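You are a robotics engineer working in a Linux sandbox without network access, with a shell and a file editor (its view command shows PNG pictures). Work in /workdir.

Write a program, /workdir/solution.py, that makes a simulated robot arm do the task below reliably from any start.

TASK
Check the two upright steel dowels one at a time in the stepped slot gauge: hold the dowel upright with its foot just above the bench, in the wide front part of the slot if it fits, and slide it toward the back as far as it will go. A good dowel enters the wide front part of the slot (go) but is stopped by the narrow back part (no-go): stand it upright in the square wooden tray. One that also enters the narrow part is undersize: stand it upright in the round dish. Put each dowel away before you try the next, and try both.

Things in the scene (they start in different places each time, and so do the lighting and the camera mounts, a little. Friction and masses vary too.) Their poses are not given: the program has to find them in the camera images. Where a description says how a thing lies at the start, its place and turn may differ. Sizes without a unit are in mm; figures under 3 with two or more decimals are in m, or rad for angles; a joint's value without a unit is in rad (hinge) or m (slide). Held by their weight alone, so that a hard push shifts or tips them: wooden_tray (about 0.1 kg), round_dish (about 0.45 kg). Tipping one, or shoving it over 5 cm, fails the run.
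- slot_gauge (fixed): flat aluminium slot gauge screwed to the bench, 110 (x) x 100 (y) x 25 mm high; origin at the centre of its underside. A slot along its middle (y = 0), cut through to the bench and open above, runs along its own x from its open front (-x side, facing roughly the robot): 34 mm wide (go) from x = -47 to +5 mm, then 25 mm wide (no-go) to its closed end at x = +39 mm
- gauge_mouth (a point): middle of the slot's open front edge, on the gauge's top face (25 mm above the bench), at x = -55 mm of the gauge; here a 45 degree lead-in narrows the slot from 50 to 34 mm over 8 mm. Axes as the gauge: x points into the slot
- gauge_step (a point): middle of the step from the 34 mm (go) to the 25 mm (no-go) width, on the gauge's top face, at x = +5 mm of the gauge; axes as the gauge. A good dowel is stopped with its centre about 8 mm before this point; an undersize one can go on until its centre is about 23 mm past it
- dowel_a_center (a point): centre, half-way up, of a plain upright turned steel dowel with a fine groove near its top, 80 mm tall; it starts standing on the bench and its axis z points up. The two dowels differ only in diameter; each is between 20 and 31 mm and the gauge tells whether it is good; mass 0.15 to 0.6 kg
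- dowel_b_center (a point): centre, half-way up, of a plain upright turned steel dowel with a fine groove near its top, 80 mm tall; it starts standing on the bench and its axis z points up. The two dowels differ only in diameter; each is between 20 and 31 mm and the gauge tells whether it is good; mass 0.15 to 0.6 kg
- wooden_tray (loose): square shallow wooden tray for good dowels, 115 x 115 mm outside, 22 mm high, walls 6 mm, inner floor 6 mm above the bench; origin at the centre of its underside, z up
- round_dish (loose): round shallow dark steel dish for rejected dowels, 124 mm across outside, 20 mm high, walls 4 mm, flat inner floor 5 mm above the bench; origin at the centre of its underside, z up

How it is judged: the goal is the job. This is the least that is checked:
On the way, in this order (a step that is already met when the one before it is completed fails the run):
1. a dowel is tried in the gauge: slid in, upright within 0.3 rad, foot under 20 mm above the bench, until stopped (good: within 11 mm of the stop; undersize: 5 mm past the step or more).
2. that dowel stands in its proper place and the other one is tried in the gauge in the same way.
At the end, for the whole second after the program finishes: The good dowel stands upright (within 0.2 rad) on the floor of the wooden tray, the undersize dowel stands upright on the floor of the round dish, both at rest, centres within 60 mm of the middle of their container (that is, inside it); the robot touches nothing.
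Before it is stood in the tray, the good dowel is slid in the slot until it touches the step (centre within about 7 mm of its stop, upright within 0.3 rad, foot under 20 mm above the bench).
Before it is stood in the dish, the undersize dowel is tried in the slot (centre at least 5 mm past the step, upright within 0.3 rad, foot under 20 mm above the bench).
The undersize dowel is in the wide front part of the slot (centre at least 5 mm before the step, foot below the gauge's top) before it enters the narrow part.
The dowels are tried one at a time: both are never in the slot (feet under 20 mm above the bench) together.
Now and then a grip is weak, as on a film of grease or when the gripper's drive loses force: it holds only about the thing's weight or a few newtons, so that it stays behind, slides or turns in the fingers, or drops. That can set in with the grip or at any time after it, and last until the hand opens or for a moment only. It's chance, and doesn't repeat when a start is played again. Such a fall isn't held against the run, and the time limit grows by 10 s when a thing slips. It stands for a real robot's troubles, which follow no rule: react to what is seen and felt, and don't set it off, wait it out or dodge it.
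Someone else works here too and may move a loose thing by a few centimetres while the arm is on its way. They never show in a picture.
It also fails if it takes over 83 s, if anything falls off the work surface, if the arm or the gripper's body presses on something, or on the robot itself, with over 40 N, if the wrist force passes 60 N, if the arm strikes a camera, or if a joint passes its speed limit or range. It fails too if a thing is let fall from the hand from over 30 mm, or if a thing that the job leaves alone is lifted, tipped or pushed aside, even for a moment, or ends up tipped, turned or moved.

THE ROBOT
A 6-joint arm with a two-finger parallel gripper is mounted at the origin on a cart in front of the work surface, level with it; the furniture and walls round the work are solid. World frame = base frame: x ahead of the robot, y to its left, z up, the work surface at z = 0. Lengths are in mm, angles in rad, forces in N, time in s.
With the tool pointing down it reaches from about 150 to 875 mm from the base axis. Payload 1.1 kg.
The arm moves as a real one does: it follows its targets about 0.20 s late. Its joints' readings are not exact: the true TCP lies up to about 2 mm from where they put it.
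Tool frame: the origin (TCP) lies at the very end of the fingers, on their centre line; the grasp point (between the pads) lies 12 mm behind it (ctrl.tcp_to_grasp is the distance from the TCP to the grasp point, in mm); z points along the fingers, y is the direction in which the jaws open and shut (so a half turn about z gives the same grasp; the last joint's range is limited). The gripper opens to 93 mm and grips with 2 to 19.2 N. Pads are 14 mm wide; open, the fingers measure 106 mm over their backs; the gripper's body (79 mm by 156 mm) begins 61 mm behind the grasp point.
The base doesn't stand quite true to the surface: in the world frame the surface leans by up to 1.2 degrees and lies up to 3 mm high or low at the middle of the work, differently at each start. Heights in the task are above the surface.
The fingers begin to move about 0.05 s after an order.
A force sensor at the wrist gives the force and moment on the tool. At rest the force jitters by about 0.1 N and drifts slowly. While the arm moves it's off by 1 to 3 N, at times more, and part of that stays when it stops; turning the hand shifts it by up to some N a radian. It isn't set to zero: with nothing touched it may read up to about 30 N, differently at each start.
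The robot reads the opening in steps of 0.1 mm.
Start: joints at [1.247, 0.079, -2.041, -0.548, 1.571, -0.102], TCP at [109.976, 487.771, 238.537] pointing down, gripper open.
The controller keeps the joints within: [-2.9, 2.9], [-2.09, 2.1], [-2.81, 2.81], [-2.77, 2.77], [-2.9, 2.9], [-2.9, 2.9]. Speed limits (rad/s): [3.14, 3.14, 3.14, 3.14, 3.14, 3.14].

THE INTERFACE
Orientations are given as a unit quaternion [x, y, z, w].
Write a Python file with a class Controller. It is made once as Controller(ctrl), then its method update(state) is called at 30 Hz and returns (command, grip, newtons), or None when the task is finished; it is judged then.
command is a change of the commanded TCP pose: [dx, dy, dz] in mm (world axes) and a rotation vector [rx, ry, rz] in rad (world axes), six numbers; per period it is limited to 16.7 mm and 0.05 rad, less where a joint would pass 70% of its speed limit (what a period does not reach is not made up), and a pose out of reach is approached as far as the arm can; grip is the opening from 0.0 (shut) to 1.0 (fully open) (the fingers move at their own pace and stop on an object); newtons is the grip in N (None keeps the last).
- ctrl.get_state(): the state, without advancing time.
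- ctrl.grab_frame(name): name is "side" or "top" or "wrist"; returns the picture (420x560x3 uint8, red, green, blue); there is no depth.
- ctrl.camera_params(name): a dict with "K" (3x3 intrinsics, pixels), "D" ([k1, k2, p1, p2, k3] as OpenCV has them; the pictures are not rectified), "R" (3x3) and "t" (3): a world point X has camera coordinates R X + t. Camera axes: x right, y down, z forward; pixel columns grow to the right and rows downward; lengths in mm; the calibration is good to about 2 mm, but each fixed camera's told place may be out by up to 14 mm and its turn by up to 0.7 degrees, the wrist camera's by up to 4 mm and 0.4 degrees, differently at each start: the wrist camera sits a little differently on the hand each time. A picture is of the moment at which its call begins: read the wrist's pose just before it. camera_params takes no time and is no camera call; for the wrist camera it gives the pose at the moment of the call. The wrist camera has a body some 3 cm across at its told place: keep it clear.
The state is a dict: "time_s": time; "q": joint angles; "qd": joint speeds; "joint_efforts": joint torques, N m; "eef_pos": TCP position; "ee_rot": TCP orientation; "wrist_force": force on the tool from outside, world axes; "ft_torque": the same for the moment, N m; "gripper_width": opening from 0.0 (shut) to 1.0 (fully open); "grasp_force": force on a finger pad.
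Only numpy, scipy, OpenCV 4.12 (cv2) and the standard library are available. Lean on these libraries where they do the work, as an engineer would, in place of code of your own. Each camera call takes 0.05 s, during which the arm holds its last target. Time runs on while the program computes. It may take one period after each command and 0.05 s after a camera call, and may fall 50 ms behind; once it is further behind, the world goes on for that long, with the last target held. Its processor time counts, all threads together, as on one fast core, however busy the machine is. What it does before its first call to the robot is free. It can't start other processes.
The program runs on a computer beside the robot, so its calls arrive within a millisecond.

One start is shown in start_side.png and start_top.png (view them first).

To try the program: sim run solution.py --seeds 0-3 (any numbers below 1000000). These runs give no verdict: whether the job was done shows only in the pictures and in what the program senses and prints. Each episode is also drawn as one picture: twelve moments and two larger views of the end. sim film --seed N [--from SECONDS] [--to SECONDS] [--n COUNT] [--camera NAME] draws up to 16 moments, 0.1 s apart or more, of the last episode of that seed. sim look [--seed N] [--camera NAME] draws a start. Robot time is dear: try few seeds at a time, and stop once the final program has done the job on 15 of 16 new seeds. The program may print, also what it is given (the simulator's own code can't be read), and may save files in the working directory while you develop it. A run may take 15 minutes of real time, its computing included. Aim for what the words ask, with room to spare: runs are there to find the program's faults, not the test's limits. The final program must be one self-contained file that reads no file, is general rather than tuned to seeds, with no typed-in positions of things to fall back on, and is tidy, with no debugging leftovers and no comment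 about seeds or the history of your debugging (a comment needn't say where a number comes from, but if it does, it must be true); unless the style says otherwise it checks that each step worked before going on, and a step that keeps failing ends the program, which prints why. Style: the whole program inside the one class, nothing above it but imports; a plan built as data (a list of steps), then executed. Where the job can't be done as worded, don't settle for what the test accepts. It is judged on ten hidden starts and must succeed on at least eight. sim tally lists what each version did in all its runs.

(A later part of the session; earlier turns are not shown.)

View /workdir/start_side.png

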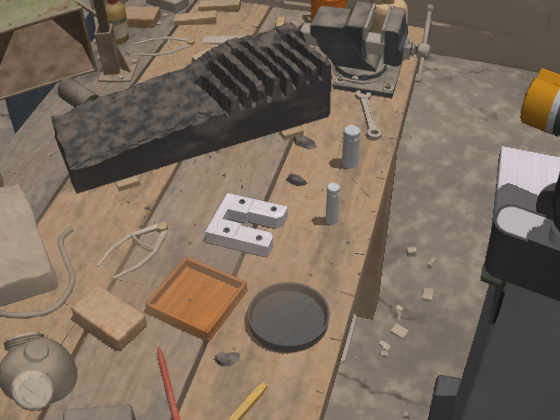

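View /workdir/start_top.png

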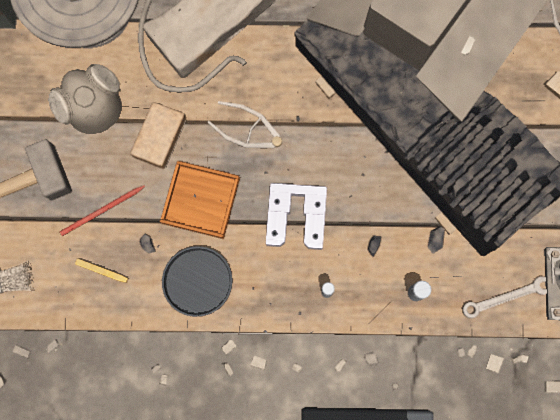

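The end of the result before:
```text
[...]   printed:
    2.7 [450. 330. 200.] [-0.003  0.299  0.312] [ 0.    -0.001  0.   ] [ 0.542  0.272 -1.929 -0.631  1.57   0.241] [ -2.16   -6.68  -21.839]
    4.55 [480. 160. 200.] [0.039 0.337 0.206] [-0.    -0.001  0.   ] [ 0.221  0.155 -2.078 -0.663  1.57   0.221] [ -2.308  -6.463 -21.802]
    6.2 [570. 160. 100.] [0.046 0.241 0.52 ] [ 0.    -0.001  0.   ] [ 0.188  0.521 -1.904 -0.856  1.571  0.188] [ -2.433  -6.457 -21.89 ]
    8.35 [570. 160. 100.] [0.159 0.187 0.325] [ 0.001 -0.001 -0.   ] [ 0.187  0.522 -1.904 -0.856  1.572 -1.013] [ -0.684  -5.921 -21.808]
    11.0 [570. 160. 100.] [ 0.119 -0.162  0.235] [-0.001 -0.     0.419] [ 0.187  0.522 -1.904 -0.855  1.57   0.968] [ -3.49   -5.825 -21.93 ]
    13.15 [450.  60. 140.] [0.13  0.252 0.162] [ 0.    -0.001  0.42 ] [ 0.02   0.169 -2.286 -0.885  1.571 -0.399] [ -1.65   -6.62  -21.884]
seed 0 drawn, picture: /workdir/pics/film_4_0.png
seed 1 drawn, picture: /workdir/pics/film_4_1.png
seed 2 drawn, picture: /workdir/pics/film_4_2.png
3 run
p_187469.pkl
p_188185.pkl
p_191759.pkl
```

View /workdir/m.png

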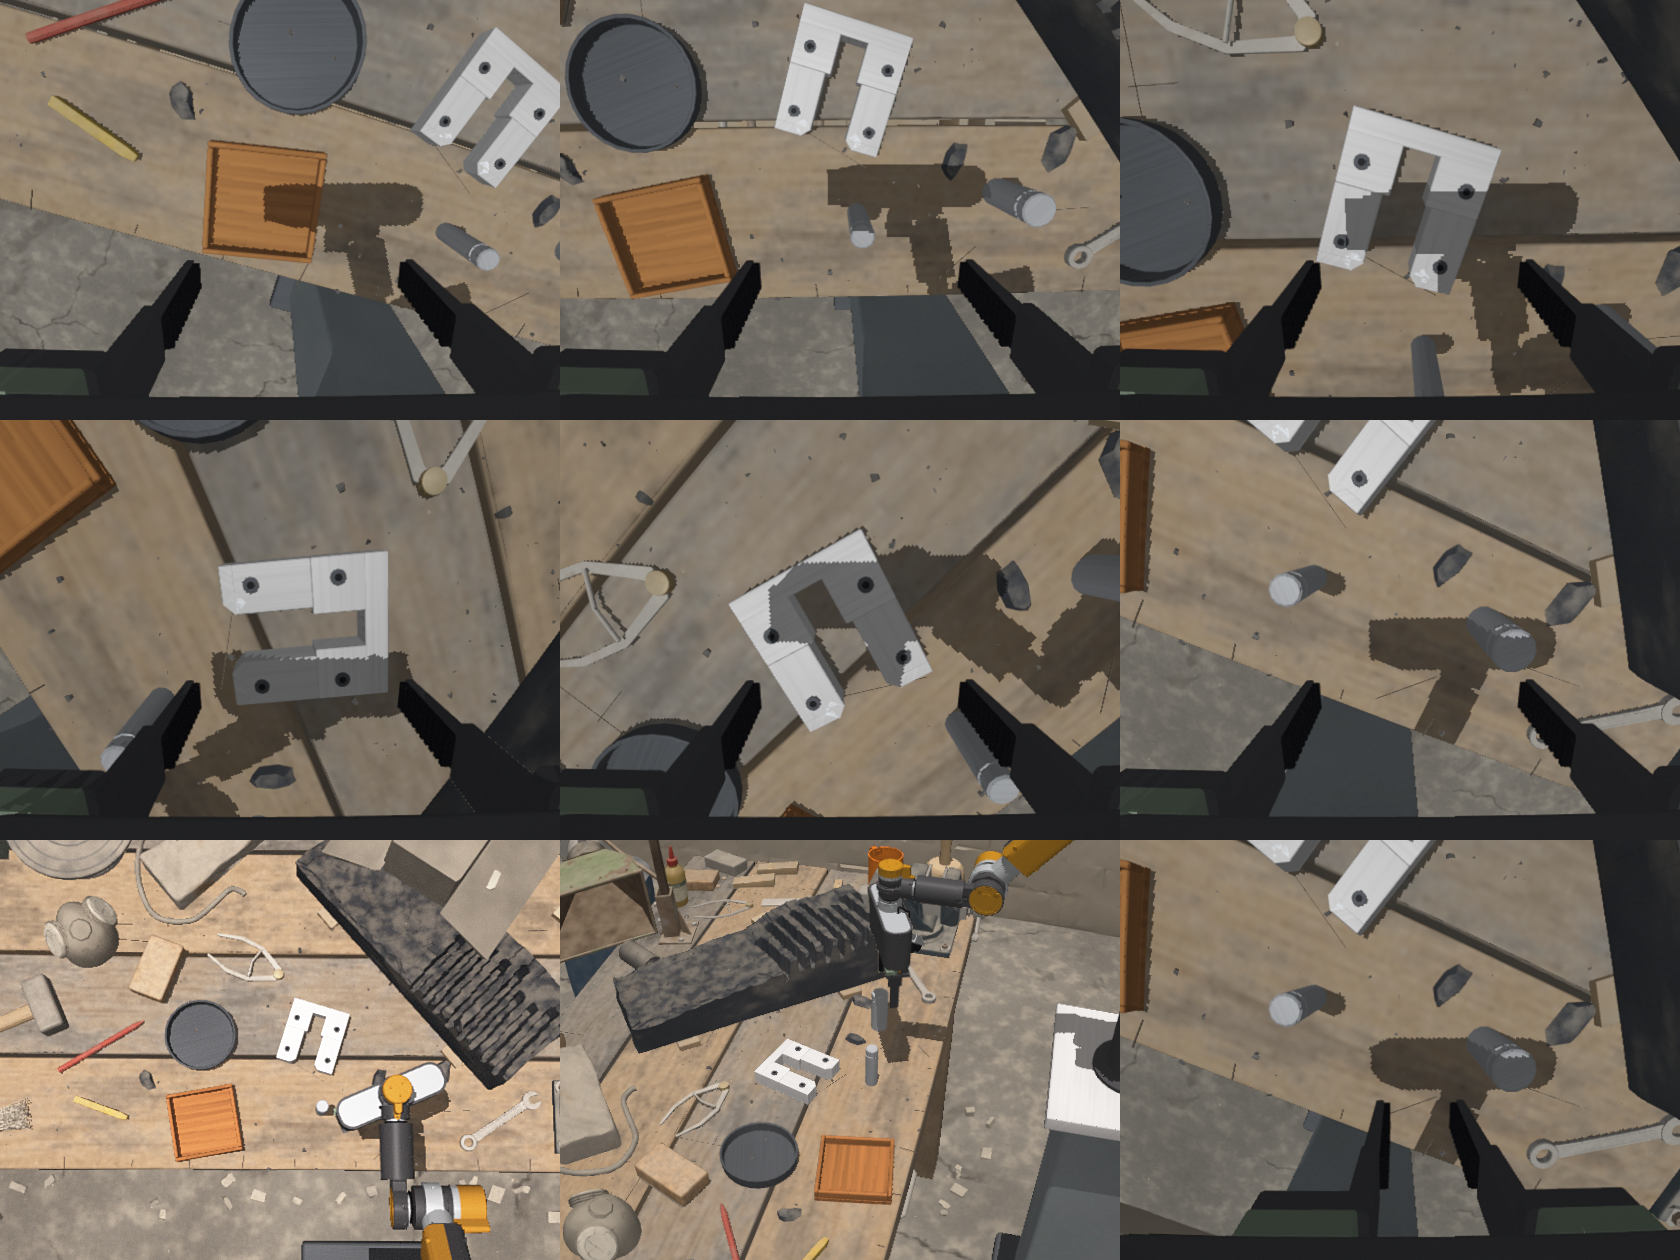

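```bash
cd /workdir; cat > v.py <<'E'
import cv2,numpy as np,pickle,glob
rows=[]
for f in sorted(glob.glob('d/p_*')):
    S,L=pickle.load(open(f,'rb'))
    I=[]
    for i in (0,4,7):
        a=cv2.GaussianBlur(S[i][3].astype(np.float32),(0,0),0.7)+3
        c=np.log(a[...,0]/a[...,2])
        I.append(np.clip(100+c*250,0,255).astype(np.uint8))
    rows.append(np.hstack(I))
cv2.imwrite('m.png',np.vstack(rows))
S,L=pickle.load(open(sorted(glob.glob('d/p_*'))[1],'rb'))
z=lambda a:cv2.resize(a[...,::-1],None,fx=3,fy=3,interpolation=cv2.INTER_CUBIC)
cv2.imwrite('m2.png',np.vstack([np.hstack([z(S[4][3][60:280,140:420]),z(S[7][3][100:320,140:420])]),np.hstack([z(S[0][3][110:330,160:440]),z(S[5][3][60:280,140:420])])]))
E
python3 v.py
```

View /workdir/m.png

View /workdir/m2.png

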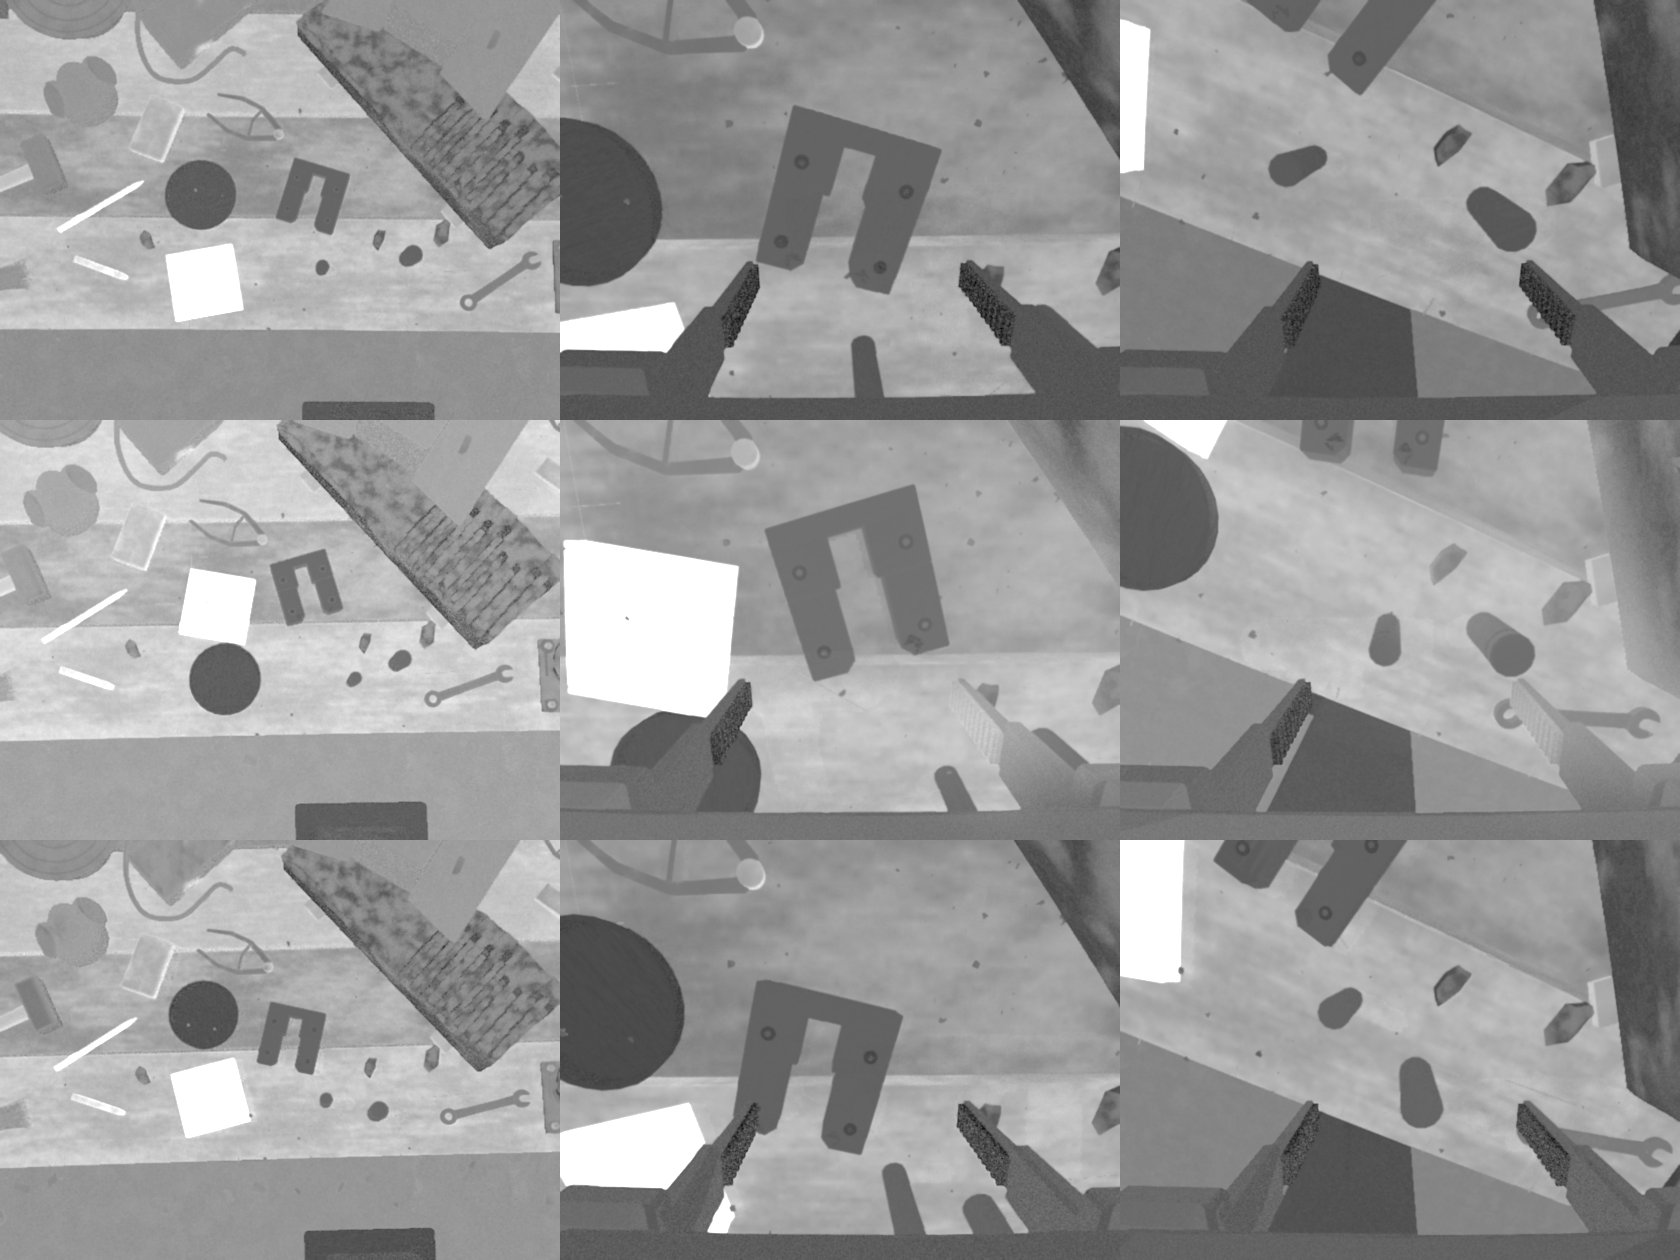

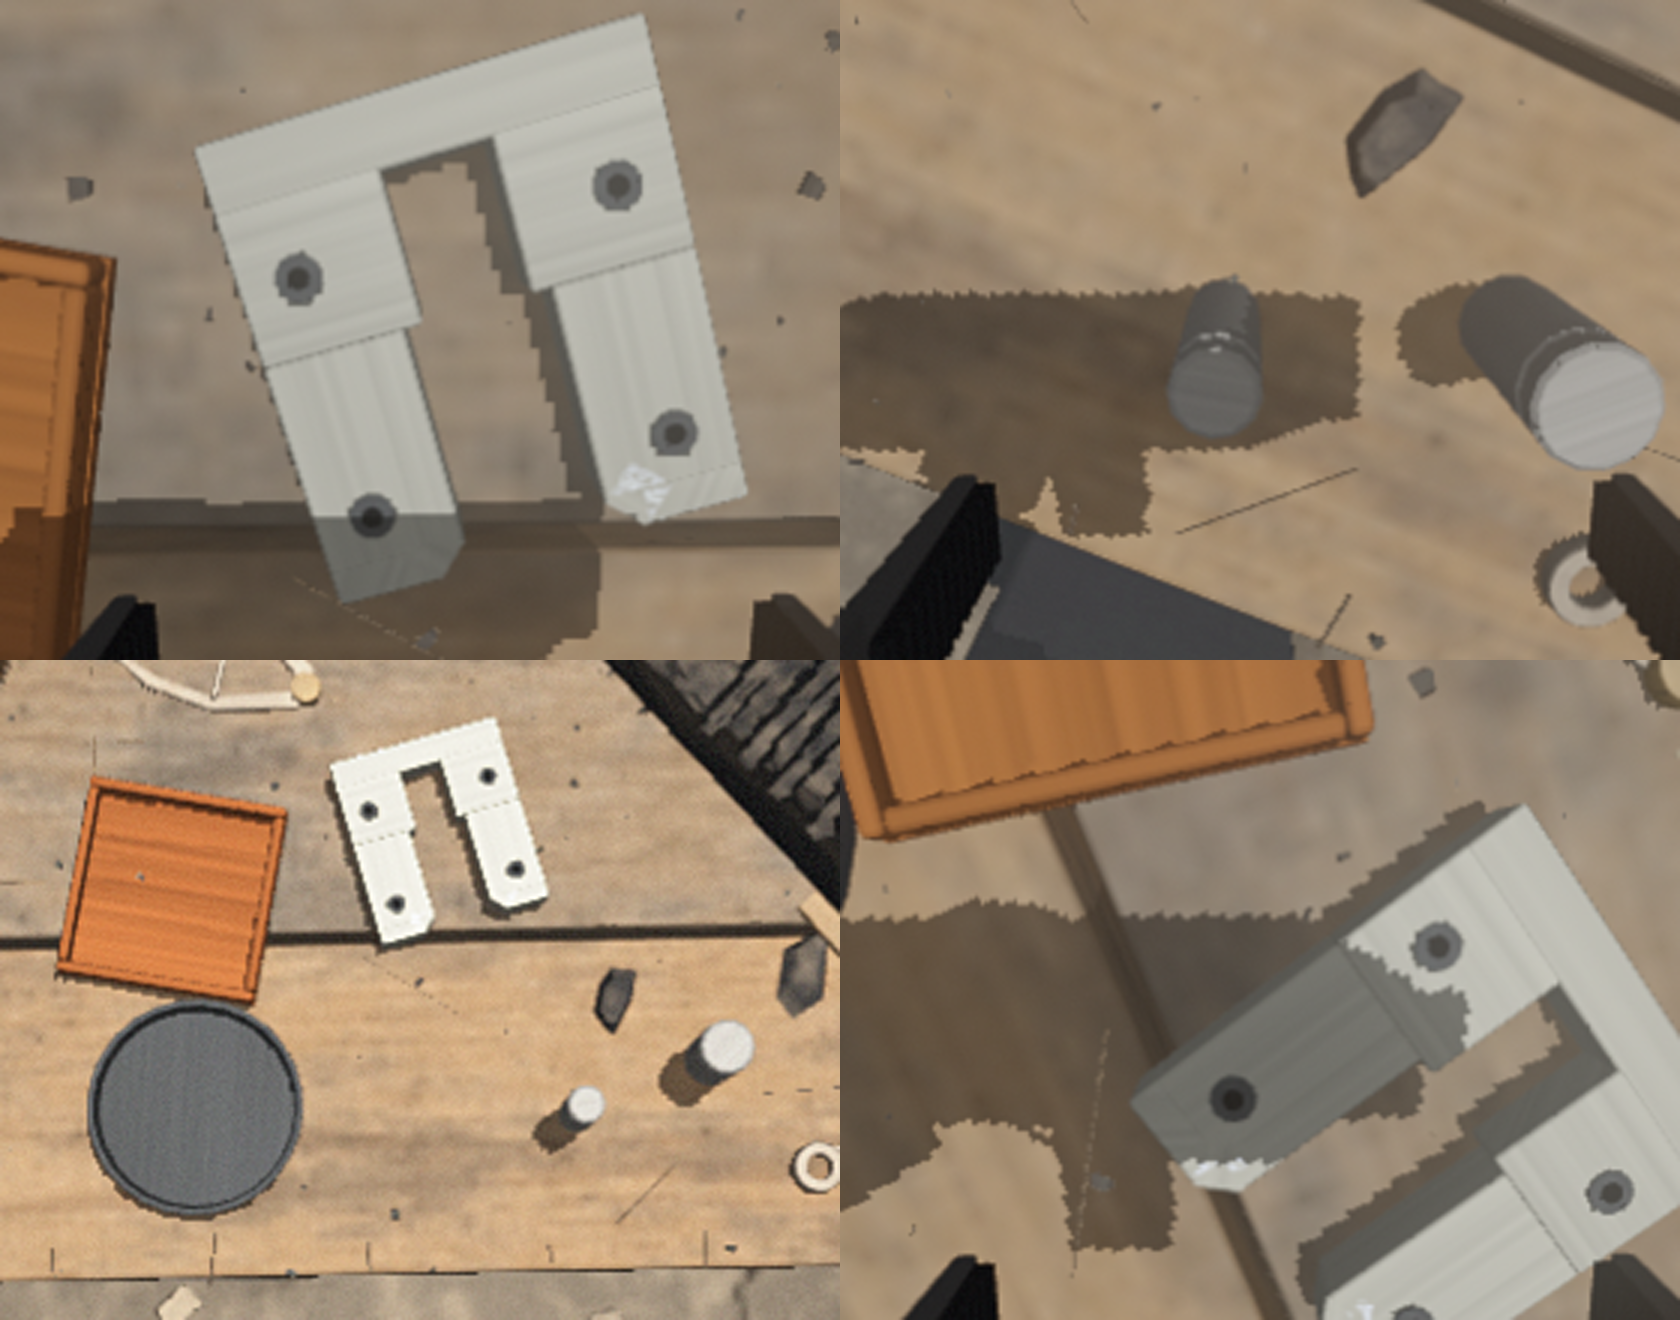

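```bash
cd /workdir; python3 -c "import matplotlib; print('mpl')"; cat > plot.py <<'E'
import cv2,numpy as np
def plot(t,series,fn,W=1600,H=200):
    out=[]
    for name,Y in series:
        Y=np.asarray(Y,float).reshape(len(t),-1); im=np.full((H,W,3),255,np.uint8); lo,hi=Y.min(),Y.max()+1e-6
        X=(np.array(t)-t[0])/(t[-1]-t[0])*(W-1)
        stp=1 if t[-1]-t[0]<30 else 2
        for s in range(int(t[0])+1,int(t[-1])+1,stp):
            x=int((s-t[0])/(t[-1]-t[0])*(W-1)); cv2.line(im,(x,0),(x,H),(225,225,225)); cv2.putText(im,str(s),(x,H-3),0,.35,(0,0,0))
        for k in range(Y.shape[1]):
            cv2.polylines(im,[np.c_[X,(H-15)-(Y[:,k]-lo)/(hi-lo)*(H-30)].astype(np.int32)],False,[(0,0,255),(0,160,0),(255,0,0),(0,0,0)][k],1,cv2.LINE_AA)
        cv2.putText(im,'%s [%.2f, %.2f]'%(name,lo,hi),(5,12),0,.5,(0,0,0)); im[-1]=0; out.append(im)
    cv2.imwrite(fn,np.vstack(out))
E
python3 -c "
from plot import *; import pickle,glob
ser=[]
for f in sorted(glob.glob('d/p_*'))[:2]:
    S,L=pickle.load(open(f,'rb')); t=[l[0]['time_s'] for l in L]
    g=lambda k:np.array([l[0][k] for l in L])
    ser+=[('F',g('wrist_force')-g('wrist_force')[0]),('T',g('ft_torque')-g('ft_torque')[0])]
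P=np.array([l[1] for l in L])
ser+=[('err',g('eef_pos')-P),('z',np.c_[g('eef_pos')[:,2],P[:,2]]),('w',g('gripper_width'))]
plot(t,ser,'m.png')"
```

View /workdir/m.png

```text
Traceback (most recent call last):
  File "<string>", line 1, in <module>
    import matplotlib; print('mpl')
    ^^^^^^^^^^^^^^^^^
ModuleNotFoundError: No module named 'matplotlib'
```

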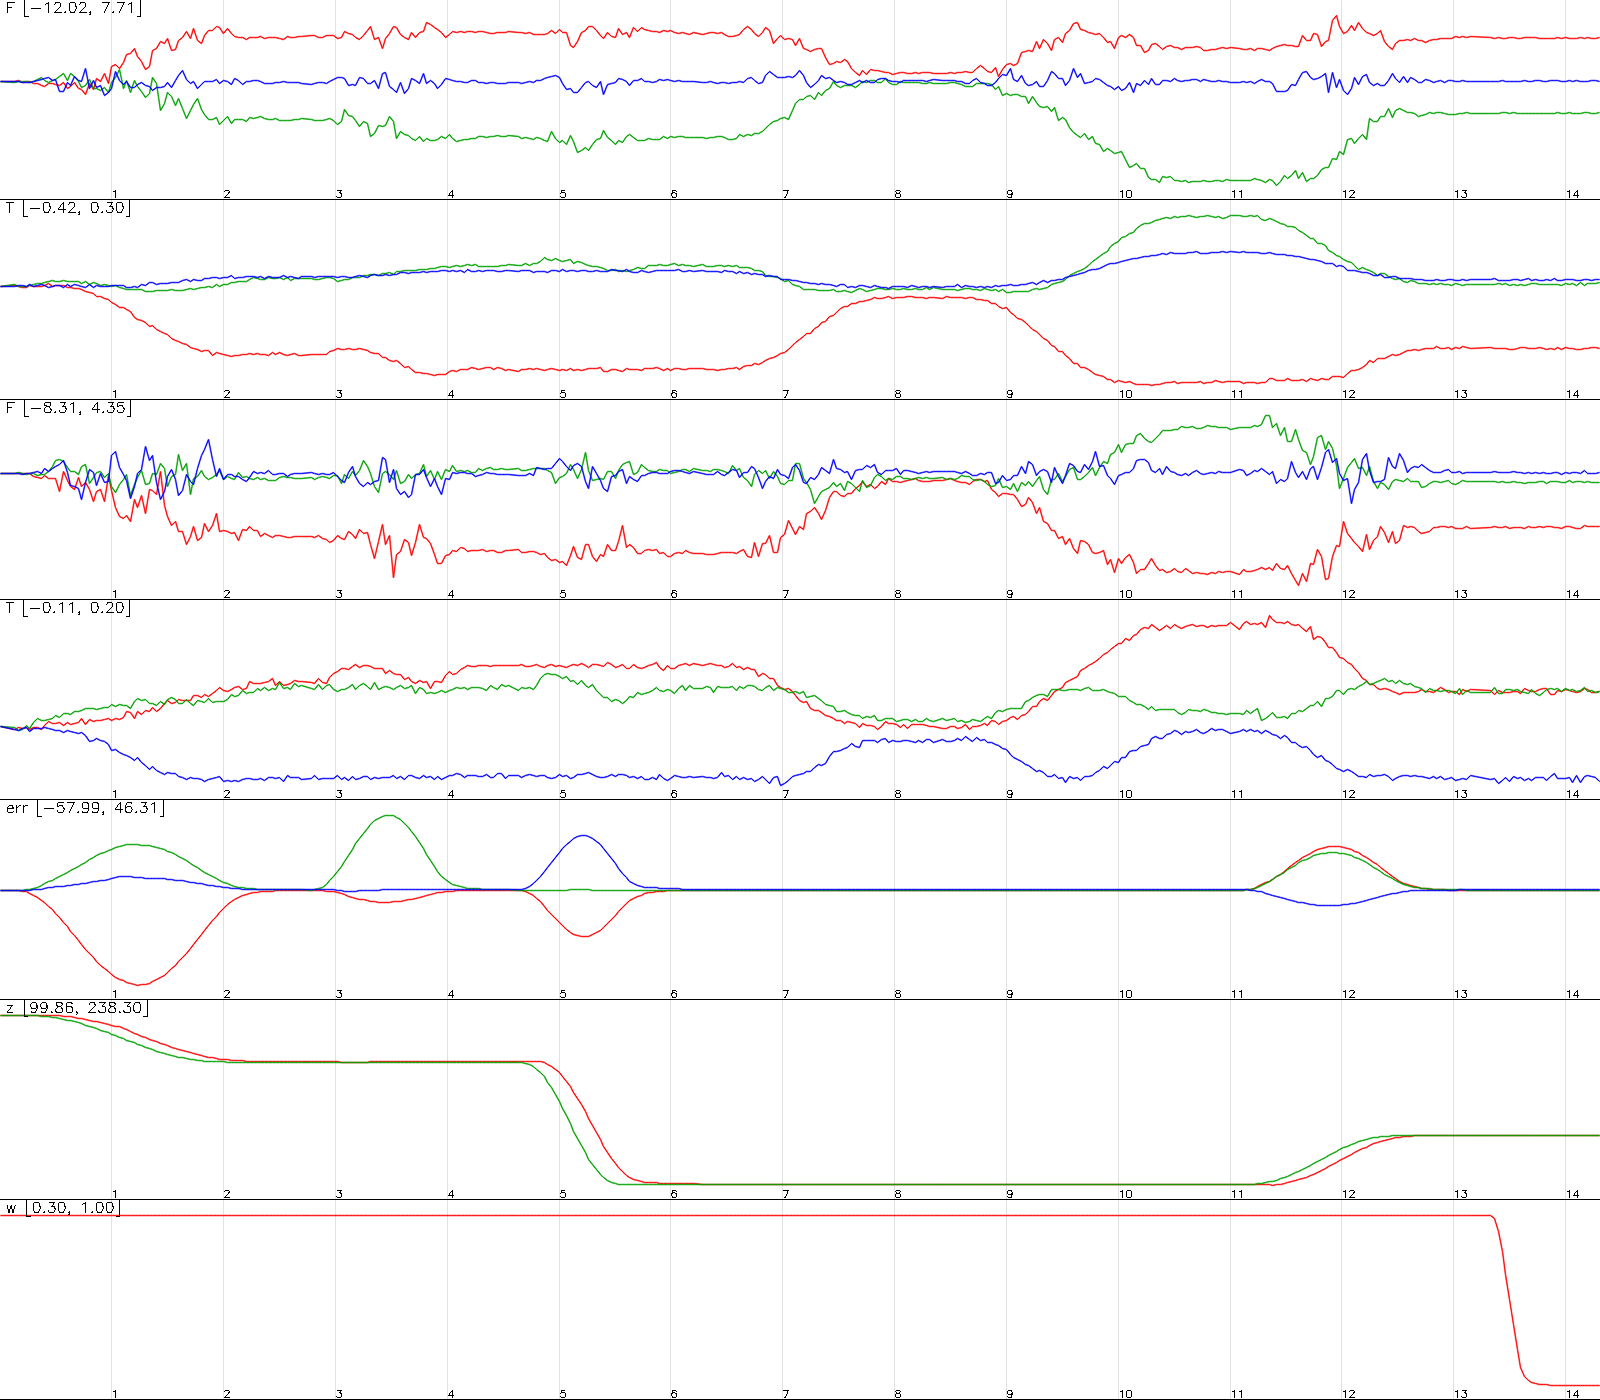

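```bash
cd /workdir; cat > vision.txt <<'E'
    # ------------------------------------------------------------------ shapes
    # A shape is a list of convex parts, each given by its corners in the bench frame.

    @staticmethod
    def prism(outline, height):
        """Corners of an upright prism that stands on the given outline."""
        return np.array([(x, y, z) for z in (0.0, height) for x, y in outline])

    @classmethod
    def cylinder(cls, radius, height, sides=24):
        a = np.linspace(0, 2 * np.pi, sides, endpoint=False)
        ring = radius * np.c_[np.cos(a), np.sin(a), np.zeros(sides)]
        return np.vstack([ring, ring + (0, 0, height)])

    @staticmethod
    def placed(parts, x, y, yaw=0.0):
        c, s = np.cos(yaw), np.sin(yaw)
        return [p @ np.array([[c, s, 0], [-s, c, 0], [0, 0, 1]]) + (x, y, 0) for p in parts]

    def gauge_shape(self, pose):
        front = [(-55, 25), (-47, 17), (55, 17), (55, 50), (-55, 50)]
        back = [(5, 12.5), (55, 12.5), (55, 50), (5, 50)]
        end = [(39, -50), (55, -50), (55, 50), (39, 50)]
        outlines = [np.array(o) * (1, side) for o in (front, back) for side in (1, -1)] + [end]
        return self.placed([self.prism(o, self.GAUGE_HEIGHT) for o in outlines], *pose)

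    def tray_shape(self, pose):
        square = 57.5 * np.array([(1, 1), (1, -1), (-1, -1), (-1, 1)])
        return self.placed([self.prism(square, 22.0)], *pose)

    def dish_shape(self, pose):
        return self.placed([self.cylinder(62.0, 20.0, 48)], *pose)

    def standing_shape(self, pose):
        x, y, radius = pose
        return self.placed([self.cylinder(radius, self.LENGTH)], x, y)

    def lying_shape(self, pose):
        x, y, radius, yaw = pose
        body = self.cylinder(radius, self.LENGTH)[:, ::-1] + (-self.LENGTH / 2, 0, radius)
        return self.placed([body], x, y, yaw)

    def hand_shape(self):
        """The fingers and their carriers, where they are now."""
        half, (pos, rot) = self.opening() / 2, self.tool()
        parts = []
        for side in (1, -1):
            for sections in (((8, 7, 1), (10, 18, -45)), ((10, 18, -40), (20, 60, -62), (20, 60, -75))):
                corners = [(sx * dx, side * (half + y), z)
                           for dx, dy, z in sections for sx in (1, -1) for y in (0, dy)]
                parts.append(rot.apply(corners) + pos)
        parts.append(rot.apply([(x, y, -73) for x in (0, 20) for y in (-78, 78)]) + pos)
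        return parts

    # ------------------------------------------------------------------ vision

    def look(self, name="wrist", hidden=()):
        """Take a picture. Its 'warmth', log(red / blue), tells wood from metal in light and shade."""
        self.state = self.ctrl.get_state()
        cam = {k: np.array(v, float) for k, v in self.ctrl.camera_params(name).items()}
        rgb = self.ctrl.grab_frame(name).astype(np.float32) + 3
        view = dict(cam, on_wrist=name == "wrist", usable=np.ones(rgb.shape[:2], np.float32),
                    warmth=cv2.GaussianBlur(np.log(rgb[..., 0] / rgb[..., 2]), (0, 0), 0.8),
                    darkness=cv2.GaussianBlur(-np.log(rgb[..., 1]), (0, 0), 0.8))
        if view["on_wrist"]:
            for part in self.hand_shape() + list(hidden):
                hull = cv2.convexHull(self.project(view, part).astype(np.int32))
                cv2.fillConvexPoly(view["usable"], hull, 0)
            view["usable"] = cv2.erode(view["usable"], np.ones((9, 9), np.uint8))
        return view

    def project(self, view, points):
        """Pixels of bench-frame points (an array of any shape that ends in 3)."""
        rot, shift = view["R"] @ self.bench_rot, view["R"] @ self.bench_origin + view["t"]
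        if view["on_wrist"]:
            rot, shift = self.mount_rot @ rot, self.mount_rot @ shift + self.mount_shift
        cam = points @ rot.T + shift
        x, y = cam[..., 0] / cam[..., 2], cam[..., 1] / cam[..., 2]
        k1, k2, p1, p2, k3 = view["D"]
        r2 = np.minimum(x * x + y * y, 2.0)
        gain = 1 + r2 * (k1 + r2 * (k2 + r2 * k3))
        u = x * gain + 2 * p1 * x * y + p2 * (r2 + 2 * x * x)
        v = y * gain + 2 * p2 * x * y + p1 * (r2 + 2 * y * y)
        K = view["K"]
        return np.stack([K[0, 0] * u + K[0, 2], K[1, 1] * v + K[1, 2]], axis=-1)

    @staticmethod
    def sample(image, pixels):
        """Image values at a 2-D array of pixel positions, zero outside the picture."""
        return cv2.remap(image, pixels.astype(np.float32), None, cv2.INTER_LINEAR)

    def silhouette(self, view, parts, spacing):
        """Points along a shape's outline in a picture: their weights on the shape's corners,
        and the outward normals there."""
        pixels = [self.project(view, p).astype(np.float32) for p in parts]
        hulls = [cv2.convexHull(p, returnPoints=False).ravel() for p in pixels]
        first = np.cumsum([0] + [len(p) for p in parts])
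        weights, normals = [], []
        for i, (px, hull) in enumerate(zip(pixels, hulls)):
            a, b = hull, np.roll(hull, -1)
            edge = px[b] - px[a]
            length = np.linalg.norm(edge, axis=1) + 1e-6
            ends = np.cumsum(length)
            along = np.arange(spacing / 2, ends[-1], spacing)
            k = np.searchsorted(ends, along)
            rest = (ends[k] - along) / length[k]
            normal = np.c_[edge[k, 1], -edge[k, 0]] / length[k, None]
            outside = px[b[k]] - edge[k] * rest[:, None] + 1.5 * normal
            keep = np.ones(len(k), bool)
            for j in set(range(len(parts))) - {i}:
                other = pixels[j][hulls[j]]
                keep &= [cv2.pointPolygonTest(other, (float(u), float(v)), False) < 0 for u, v in outside]
            w = np.zeros((len(k), first[-1]))
            w[np.arange(len(k)), first[i] + a[k]] = rest
            w[np.arange(len(k)), first[i] + b[k]] = 1 - rest
            weights.append(w[keep])
            normals.append(normal[keep])
        return np.vstack(weights), np.vstack(normals)

    def search(self, view, shape, poses, cue, reach, step, avoid=()):
        """Shift each pose over a grid, and return the one whose outline has the best contrast.
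        `avoid` lists circles (x, y, radius) that belong to other things."""
        channel, sign = cue
        axis = np.arange(-reach, reach + 1, step)
        grid = np.array([(x, y, 0) for x in axis for y in axis if np.hypot(x, y) <= reach], float)
        best_score, best = -np.inf, np.array(poses[0], float)
        for pose in poses:
            parts = shape(pose)
            weights, normals = self.silhouette(view, parts, 2.0)
            pick = np.linspace(0, len(normals) - 1, 48).astype(int)
            pixels = self.project(view, weights[pick] @ np.vstack(parts) + grid[:, None])
            margin = normals[pick] * max(2.5, 0.6 * np.linalg.norm(pixels[1, 0] - pixels[0, 0]))
            contrast = sign * (self.sample(view[channel], pixels + margin) - self.sample(view[channel], pixels - margin))
            seen = self.sample(view["usable"], pixels + margin) * self.sample(view["usable"], pixels - margin)
            score = (np.clip(contrast, -0.3, 0.3) * seen).sum(axis=1) / (seen.sum(axis=1) + 12)
            for x, y, radius in avoid:
                score[np.hypot(pose[0] + grid[:, 0] - x, pose[1] + grid[:, 1] - y) < radius] = -np.inf
            if score.max() > best_score:
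                best_score, best = score.max(), np.array(pose, float)
                best[:2] += grid[score.argmax(), :2]
        return best

    def match_edges(self, view, parts, cue, reach):
        """Look along each outline normal for the strongest step in the cue. Returns the weights,
        normals and pixels of the steps found, and the share of the visible outline they confirm."""
        channel, sign = cue
        weights, normals = self.silhouette(view, parts, 4.0)
        pixels = self.project(view, weights @ np.vstack(parts))
        offsets = np.arange(-reach - 1.5, reach + 1.6, 0.5)
        lines = pixels[:, None] + offsets[:, None] * normals[:, None]
        profile = sign * self.sample(view[channel], lines)
        rise = profile[:, 4:] - profile[:, :-4]
        k, rows = rise[:, 1:-1].argmax(axis=1) + 1, np.arange(len(rise))
        left, peak, right = rise[rows, k - 1], rise[rows, k], rise[rows, k + 1]
        offset = offsets[k + 2] + 0.5 * np.clip(0.5 * (right - left) / np.maximum(2 * peak - left - right, 1e-6), -1, 1)
        seen = self.sample(view["usable"], lines).min(axis=1) > 0.99
        found = seen & (peak > 0.05)
        support = np.sum(found & (np.abs(offset) < 1.5)) / max(seen.sum(), 0.35 * len(seen))
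        return weights[found], normals[found], (pixels + offset[:, None] * normals)[found], support

    def fit(self, views, shape, pose, spread, cue, reaches=(7, 4, 3)):
        """Fit a shape's outline to the pictures, from a pose known to about `spread`.
        Returns the pose and the least share of the outline that any picture confirms."""
        start, pose = np.array(pose, float), np.array(pose, float)
        for reach in reaches:
            matches = [self.match_edges(v, shape(pose), cue, reach) for v in views]

            def errors(p):
                corners = np.vstack(shape(p))
                gaps = [np.sum((self.project(v, w @ corners) - px) * n, axis=1)
                        for v, (w, n, px, _) in zip(views, matches)]
                return np.concatenate(gaps + [(p - start) / spread])

            pose = least_squares(errors, pose, x_scale=spread, loss="cauchy", f_scale=reach / 4,
                                 ftol=1e-3, max_nfev=8).x
        return pose, min(self.match_edges(v, shape(pose), cue, 3)[3] for v in views)

    def overhead_map(self, view, channel, height):
        """The top picture redrawn as a map of the plane at the given height, and that map's points."""
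        x, y = np.meshgrid(np.arange(*self.WORK_X, self.MAP_STEP), np.arange(*self.WORK_Y, self.MAP_STEP))
        points = np.dstack([x, y, np.full_like(x, height)])
        pixels = self.project(view, points).astype(np.float32)
        return cv2.remap(view[channel], pixels, None, cv2.INTER_LINEAR, borderMode=cv2.BORDER_REPLICATE), points

    def match_plan_view(self, image, parts, size):
        """Correlate a map with a shape seen from above, drawn in a square `size` mm across."""
        half = int(size / 2 / self.MAP_STEP)
        template = np.zeros((2 * half + 1,) * 2, np.uint8)
        for part in parts:
            corners = np.round((part[:, :2] / self.MAP_STEP + half) * 16).astype(np.int32)
            cv2.fillConvexPoly(template, cv2.convexHull(corners), 1, shift=4)
        padded = cv2.copyMakeBorder(image, half, half, half, half, cv2.BORDER_REPLICATE)
        return cv2.matchTemplate(padded, template.astype(np.float32), cv2.TM_CCOEFF_NORMED)

    def find_overhead(self, view):
        """Rough poses of the gauge, the containers and the dowels, from the top camera."""
        warmth, points = self.overhead_map(view, "warmth", 20.0)
        darkness, _ = self.overhead_map(view, "darkness", 20.0)
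        wood = float(np.median(warmth))
        metal, orange = np.clip(wood - warmth, 0, None), np.clip(warmth - wood, 0, None)
        found = {}
        for name, image, shape, yaws in (
                ("gauge", metal - darkness, self.gauge_shape, np.arange(-0.9, 0.91, 0.1)),
                ("tray", orange, self.tray_shape, np.arange(-0.8, 0.8, 0.15)),
                ("dish", metal, lambda pose: self.dish_shape(pose[:2]), [0.0])):
            scores = np.array([self.match_plan_view(image, shape((0, 0, yaw)), 170) for yaw in yaws])
            k, row, col = np.unravel_index(scores.argmax(), scores.shape)
            if scores.max() < 0.5:
                raise RuntimeError(f"the top camera does not show the {name}")
            found[name] = np.r_[points[row, col, :2], yaws[k]]

        # A dowel's top is a small disc that is both greyer and brighter than what surrounds it.
        def spot(image):
            return cv2.GaussianBlur(image, (0, 0), 4 / self.MAP_STEP) - cv2.medianBlur(
                cv2.resize(cv2.resize(image, None, fx=1 / 6, fy=1 / 6, interpolation=cv2.INTER_AREA), image.shape[::-1]), 5)

        warmth, points = self.overhead_map(view, "warmth", self.LENGTH)
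        darkness, _ = self.overhead_map(view, "darkness", self.LENGTH)
        score = self.match_plan_view(-warmth, self.standing_shape((0, 0, 13)), 56)
        score *= np.clip((wood - warmth) / 0.25, 0, 1) * (darkness < np.median(darkness))
        taken = [(*pose[:2], 75) for pose in found.values()]
        found["dowels"] = []
        for _ in range(2):
            for x, y, radius in taken:
                score[np.hypot(points[..., 0] - x, points[..., 1] - y) < radius] = 0
            row, col = np.unravel_index(score.argmax(), score.shape)
            self.dbg = getattr(self,'dbg',[])+[score.max()]
            if score.max() < 0.4:
                raise RuntimeError("the top camera does not show two dowels")
            found["dowels"].append(points[row, col, :2])
            taken.append((*points[row, col, :2], 30))
        for x, y, radius in taken:
            score[np.hypot(points[..., 0] - x, points[..., 1] - y) < radius] = 0
        self.dbg.append(score.max())
        return found

    def set_calibration(self, p):
        """Set the bench plane (height and lean, about the gauge) and the wrist camera's mounting error."""
        self.bench_rot = Rotation.from_rotvec((p[1], p[2], 0)).as_matrix()
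        self.bench_origin = self.pivot - self.bench_rot @ self.pivot + (0, 0, p[0])
        self.mount_shift, self.mount_rot = np.array(p[3:6]), Rotation.from_rotvec(p[6:9]).as_matrix()

    def calibrate(self, views, pose):
        """Fit the gauge, the bench plane and the camera mount to views taken with different turns of the hand."""
        def shape(p):
            self.set_calibration(p[3:])
            return self.gauge_shape(p[:3])

        self.pivot = np.r_[pose[:2], 0.0]
        spread = np.array([20, 20, 0.3, 3, 0.015, 0.015, 3, 3, 2, 0.005, 0.005, 0.005])
        p, support = self.fit(views, shape, np.r_[pose, np.zeros(9)], spread, self.METAL, (16, 10, 5, 3, 2))
        self.set_calibration(p[3:])
        self.cal = p
        return p[:3], support
E
cat > t1.py <<'E'
import numpy as np,cv2,pickle,glob,time
from scipy.spatial.transform import Rotation
from scipy.optimize import least_squares
np.set_printoptions(precision=3,suppress=True,linewidth=200)
exec('''class C:
    GAUGE_HEIGHT=25.;LENGTH=80.;WORK_X=(250.,800.);WORK_Y=(-300.,600.);MAP_STEP=2.;METAL=("warmth",1);WOOD=("warmth",-1)
    def opening(s): return s.state['gripper_width']*93
    def tool(s): return s.bench_rot.T@(s.state['eef_pos']-s.bench_origin), Rotation.from_matrix(s.bench_rot.T)*Rotation.from_quat(s.state['ee_rot'])
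'''+open('vision.txt').read())
class Fake:
    def get_state(s): return s.s[1]
    def camera_params(s,n): return s.s[2]
    def grab_frame(s,n): return s.s[3]
def draw(c,v,im,parts):
    w,n=c.silhouette(v,parts,4.); 
    for p in c.project(v,w@np.vstack(parts)): cv2.circle(im,tuple(int(round(x)) for x in p),0,(0,0,255),-1)
rows=[]
for f in sorted(glob.glob('d/p_*')):
    S,L=pickle.load(open(f,'rb')); c=C(); c.ctrl=Fake(); c.pivot=np.zeros(3); c.set_calibration(np.zeros(9))
    def look(i): c.ctrl.s=S[i]; return c.look(S[i][0])
    t=time.time(); F=c.find_overhead(look(0)); print(F,np.array(c.dbg),time.time()-t)
    V=[look(i) for i in (4,5,6)]
    t=time.time(); g=F['gauge']; g=c.search(V[0],c.gauge_shape,[g+(0,0,a) for a in(-.06,0,.06)],c.METAL,40,4); print(g,time.time()-t)
    g0=g
    for VV in (V[1:],V[:2],V):
        c.set_calibration(np.zeros(9))
        t=time.time(); g,s=c.calibrate(VV,g0); print(c.cal,s,time.time()-t)
    ims=[]
    for i in (2,7,6):
        v=look(i); im=S[i][3][...,::-1].copy(); im[v['usable']==0,1]+=60
        draw(c,v,im,c.gauge_shape(g))
        if i!=6:
          for d in F['dowels']:
            t=time.time(); p=c.search(v,c.standing_shape,[(*d,r) for r in (11,15)],c.METAL,50,4); p,s=c.fit([v],c.standing_shape,p,np.array([10,10,3]),c.METAL); print(' dowel',i,p,s,time.time()-t); draw(c,v,im,c.standing_shape(p))
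        if i==2:
            p=c.search(v,c.tray_shape,[F['tray']],c.WOOD,60,5); p,s=c.fit([v],c.tray_shape,p,np.array([10,10,.3]),c.WOOD); print(' tray',p,s); draw(c,v,im,c.tray_shape(p))
            p=c.search(v,c.dish_shape,[F['dish'][:2]],c.METAL,60,5); p,s=c.fit([v],c.dish_shape,p,np.array([10,10]),c.METAL); print(' dish',p,s); draw(c,v,im,c.dish_shape(p))
        ims.append(im)
    rows.append(np.hstack(ims))
cv2.imwrite('m.png',np.vstack(rows))
E
OMP_NUM_THREADS=1 python3 t1.py
```

View /workdir/m.png

```text
{'gauge': array([590. , 166. ,  -0.3]), 'tray': array([440. , 352. ,   0.1]), 'dish': array([594., 362.,   0.]), 'dowels': [array([458., 150.]), array([480.,   2.])]} [0.815 0.706 0.261] 0.3615403175354004
[578.   166.    -0.24] 0.03676772117614746
[583.388 165.809  -0.277   4.756   0.007   0.001   4.316   2.371  -0.117  -0.001  -0.015  -0.   ] 0.9965986394557823 0.18604111671447754
[583.459 165.756  -0.277   4.523   0.007  -0.      3.226   2.623  -0.13    0.     -0.011  -0.   ] 0.9968354430379747 0.18546462059020996
[583.41  165.798  -0.276   4.758   0.006   0.      4.119   2.423  -0.107  -0.001  -0.015  -0.   ] 0.9965986394557823 0.26312851905822754
 dowel 2 [458.503 149.597  10.092] 1.0 0.016806840896606445
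 dowel 2 [482.   0.  15.] 0.04842615012106538 0.013178348541259766
 tray [432.409 350.83    0.195] 1.0
 dish [585.673 363.471] 1.0
 dowel 7 [454.953 149.778  10.178] 1.0 0.013820886611938477
 dowel 7 [477.988   1.663  14.676] 0.9787234042553191 0.014250516891479492
{'gauge': array([598. , 168. ,   0.3]), 'tray': array([730. , -60. ,  -0.8]), 'dish': array([428., 570.,   0.]), 'dowels': [array([430.,  94.]), array([462.,  16.])]} [0.866 0.775 0.355] 0.17896318435668945
[606.  152.    0.3] 0.021889209747314453
[607.767 151.226   0.281  -0.047  -0.007   0.012  -1.136   0.472   0.069  -0.007  -0.007  -0.   ] 0.9937888198757764 0.10720086097717285
[607.877 151.211   0.281   0.006  -0.012   0.01   -0.663   1.733   0.082  -0.002  -0.009  -0.   ] 0.9938461538461538 0.10470438003540039
[607.735 151.222   0.28    0.005  -0.006   0.012  -1.621   0.728   0.071  -0.006  -0.005  -0.   ] 0.9930313588850174 0.14275479316711426
 dowel 2 [446.312  72.237  10.198] 1.0 0.016139745712280273
 dowel 2 [446.299  72.218  10.207] 1.0 0.014570951461791992
 tray [670.  -60.   -0.8] 0.0
 dish [387.029 551.746] 0.11764705882352941
 dowel 7 [443.165  73.454  10.278] 1.0 0.015503168106079102
 dowel 7 [474.389  -4.41   14.53 ] 1.0 0.015052080154418945
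{'gauge': array([576. , 192. ,  -0.2]), 'tray': array([472.  , 336.  ,   0.25]), 'dish': array([446., 356.,   0.]), 'dowels': [array([456., 136.]), array([434.,  48.])]} [0.834 0.794 0.344] 0.18081068992614746
[564.  184.   -0.2] 0.021735429763793945
[563.325 188.25   -0.239   0.053   0.006  -0.006   0.621   3.144   0.043  -0.001   0.002   0.   ] 0.9935897435897436 0.10311031341552734
[563.323 188.318  -0.239   0.124   0.007  -0.009   1.005   3.053   0.012  -0.001   0.     -0.   ] 0.987220447284345 0.11044192314147949
[563.294 188.268  -0.239   0.129   0.007  -0.006   0.843   3.237   0.005  -0.      0.001   0.   ] 0.9903846153846154 0.1451718807220459
 dowel 2 [449.944 131.058  10.33 ] 0.9069767441860465 0.01621103286743164
 dowel 2 [429.013  43.137  14.737] 0.7619047619047619 0.016249895095825195
 tray [463.155 333.531   0.239] 1.0
 dish [468.173 424.377] 0.04950495049504951
 dowel 7 [465.35  122.538  10.092] 1.0 0.014017581939697266
 dowel 7 [428.282  44.123  14.437] 1.0 0.015548229217529297
```

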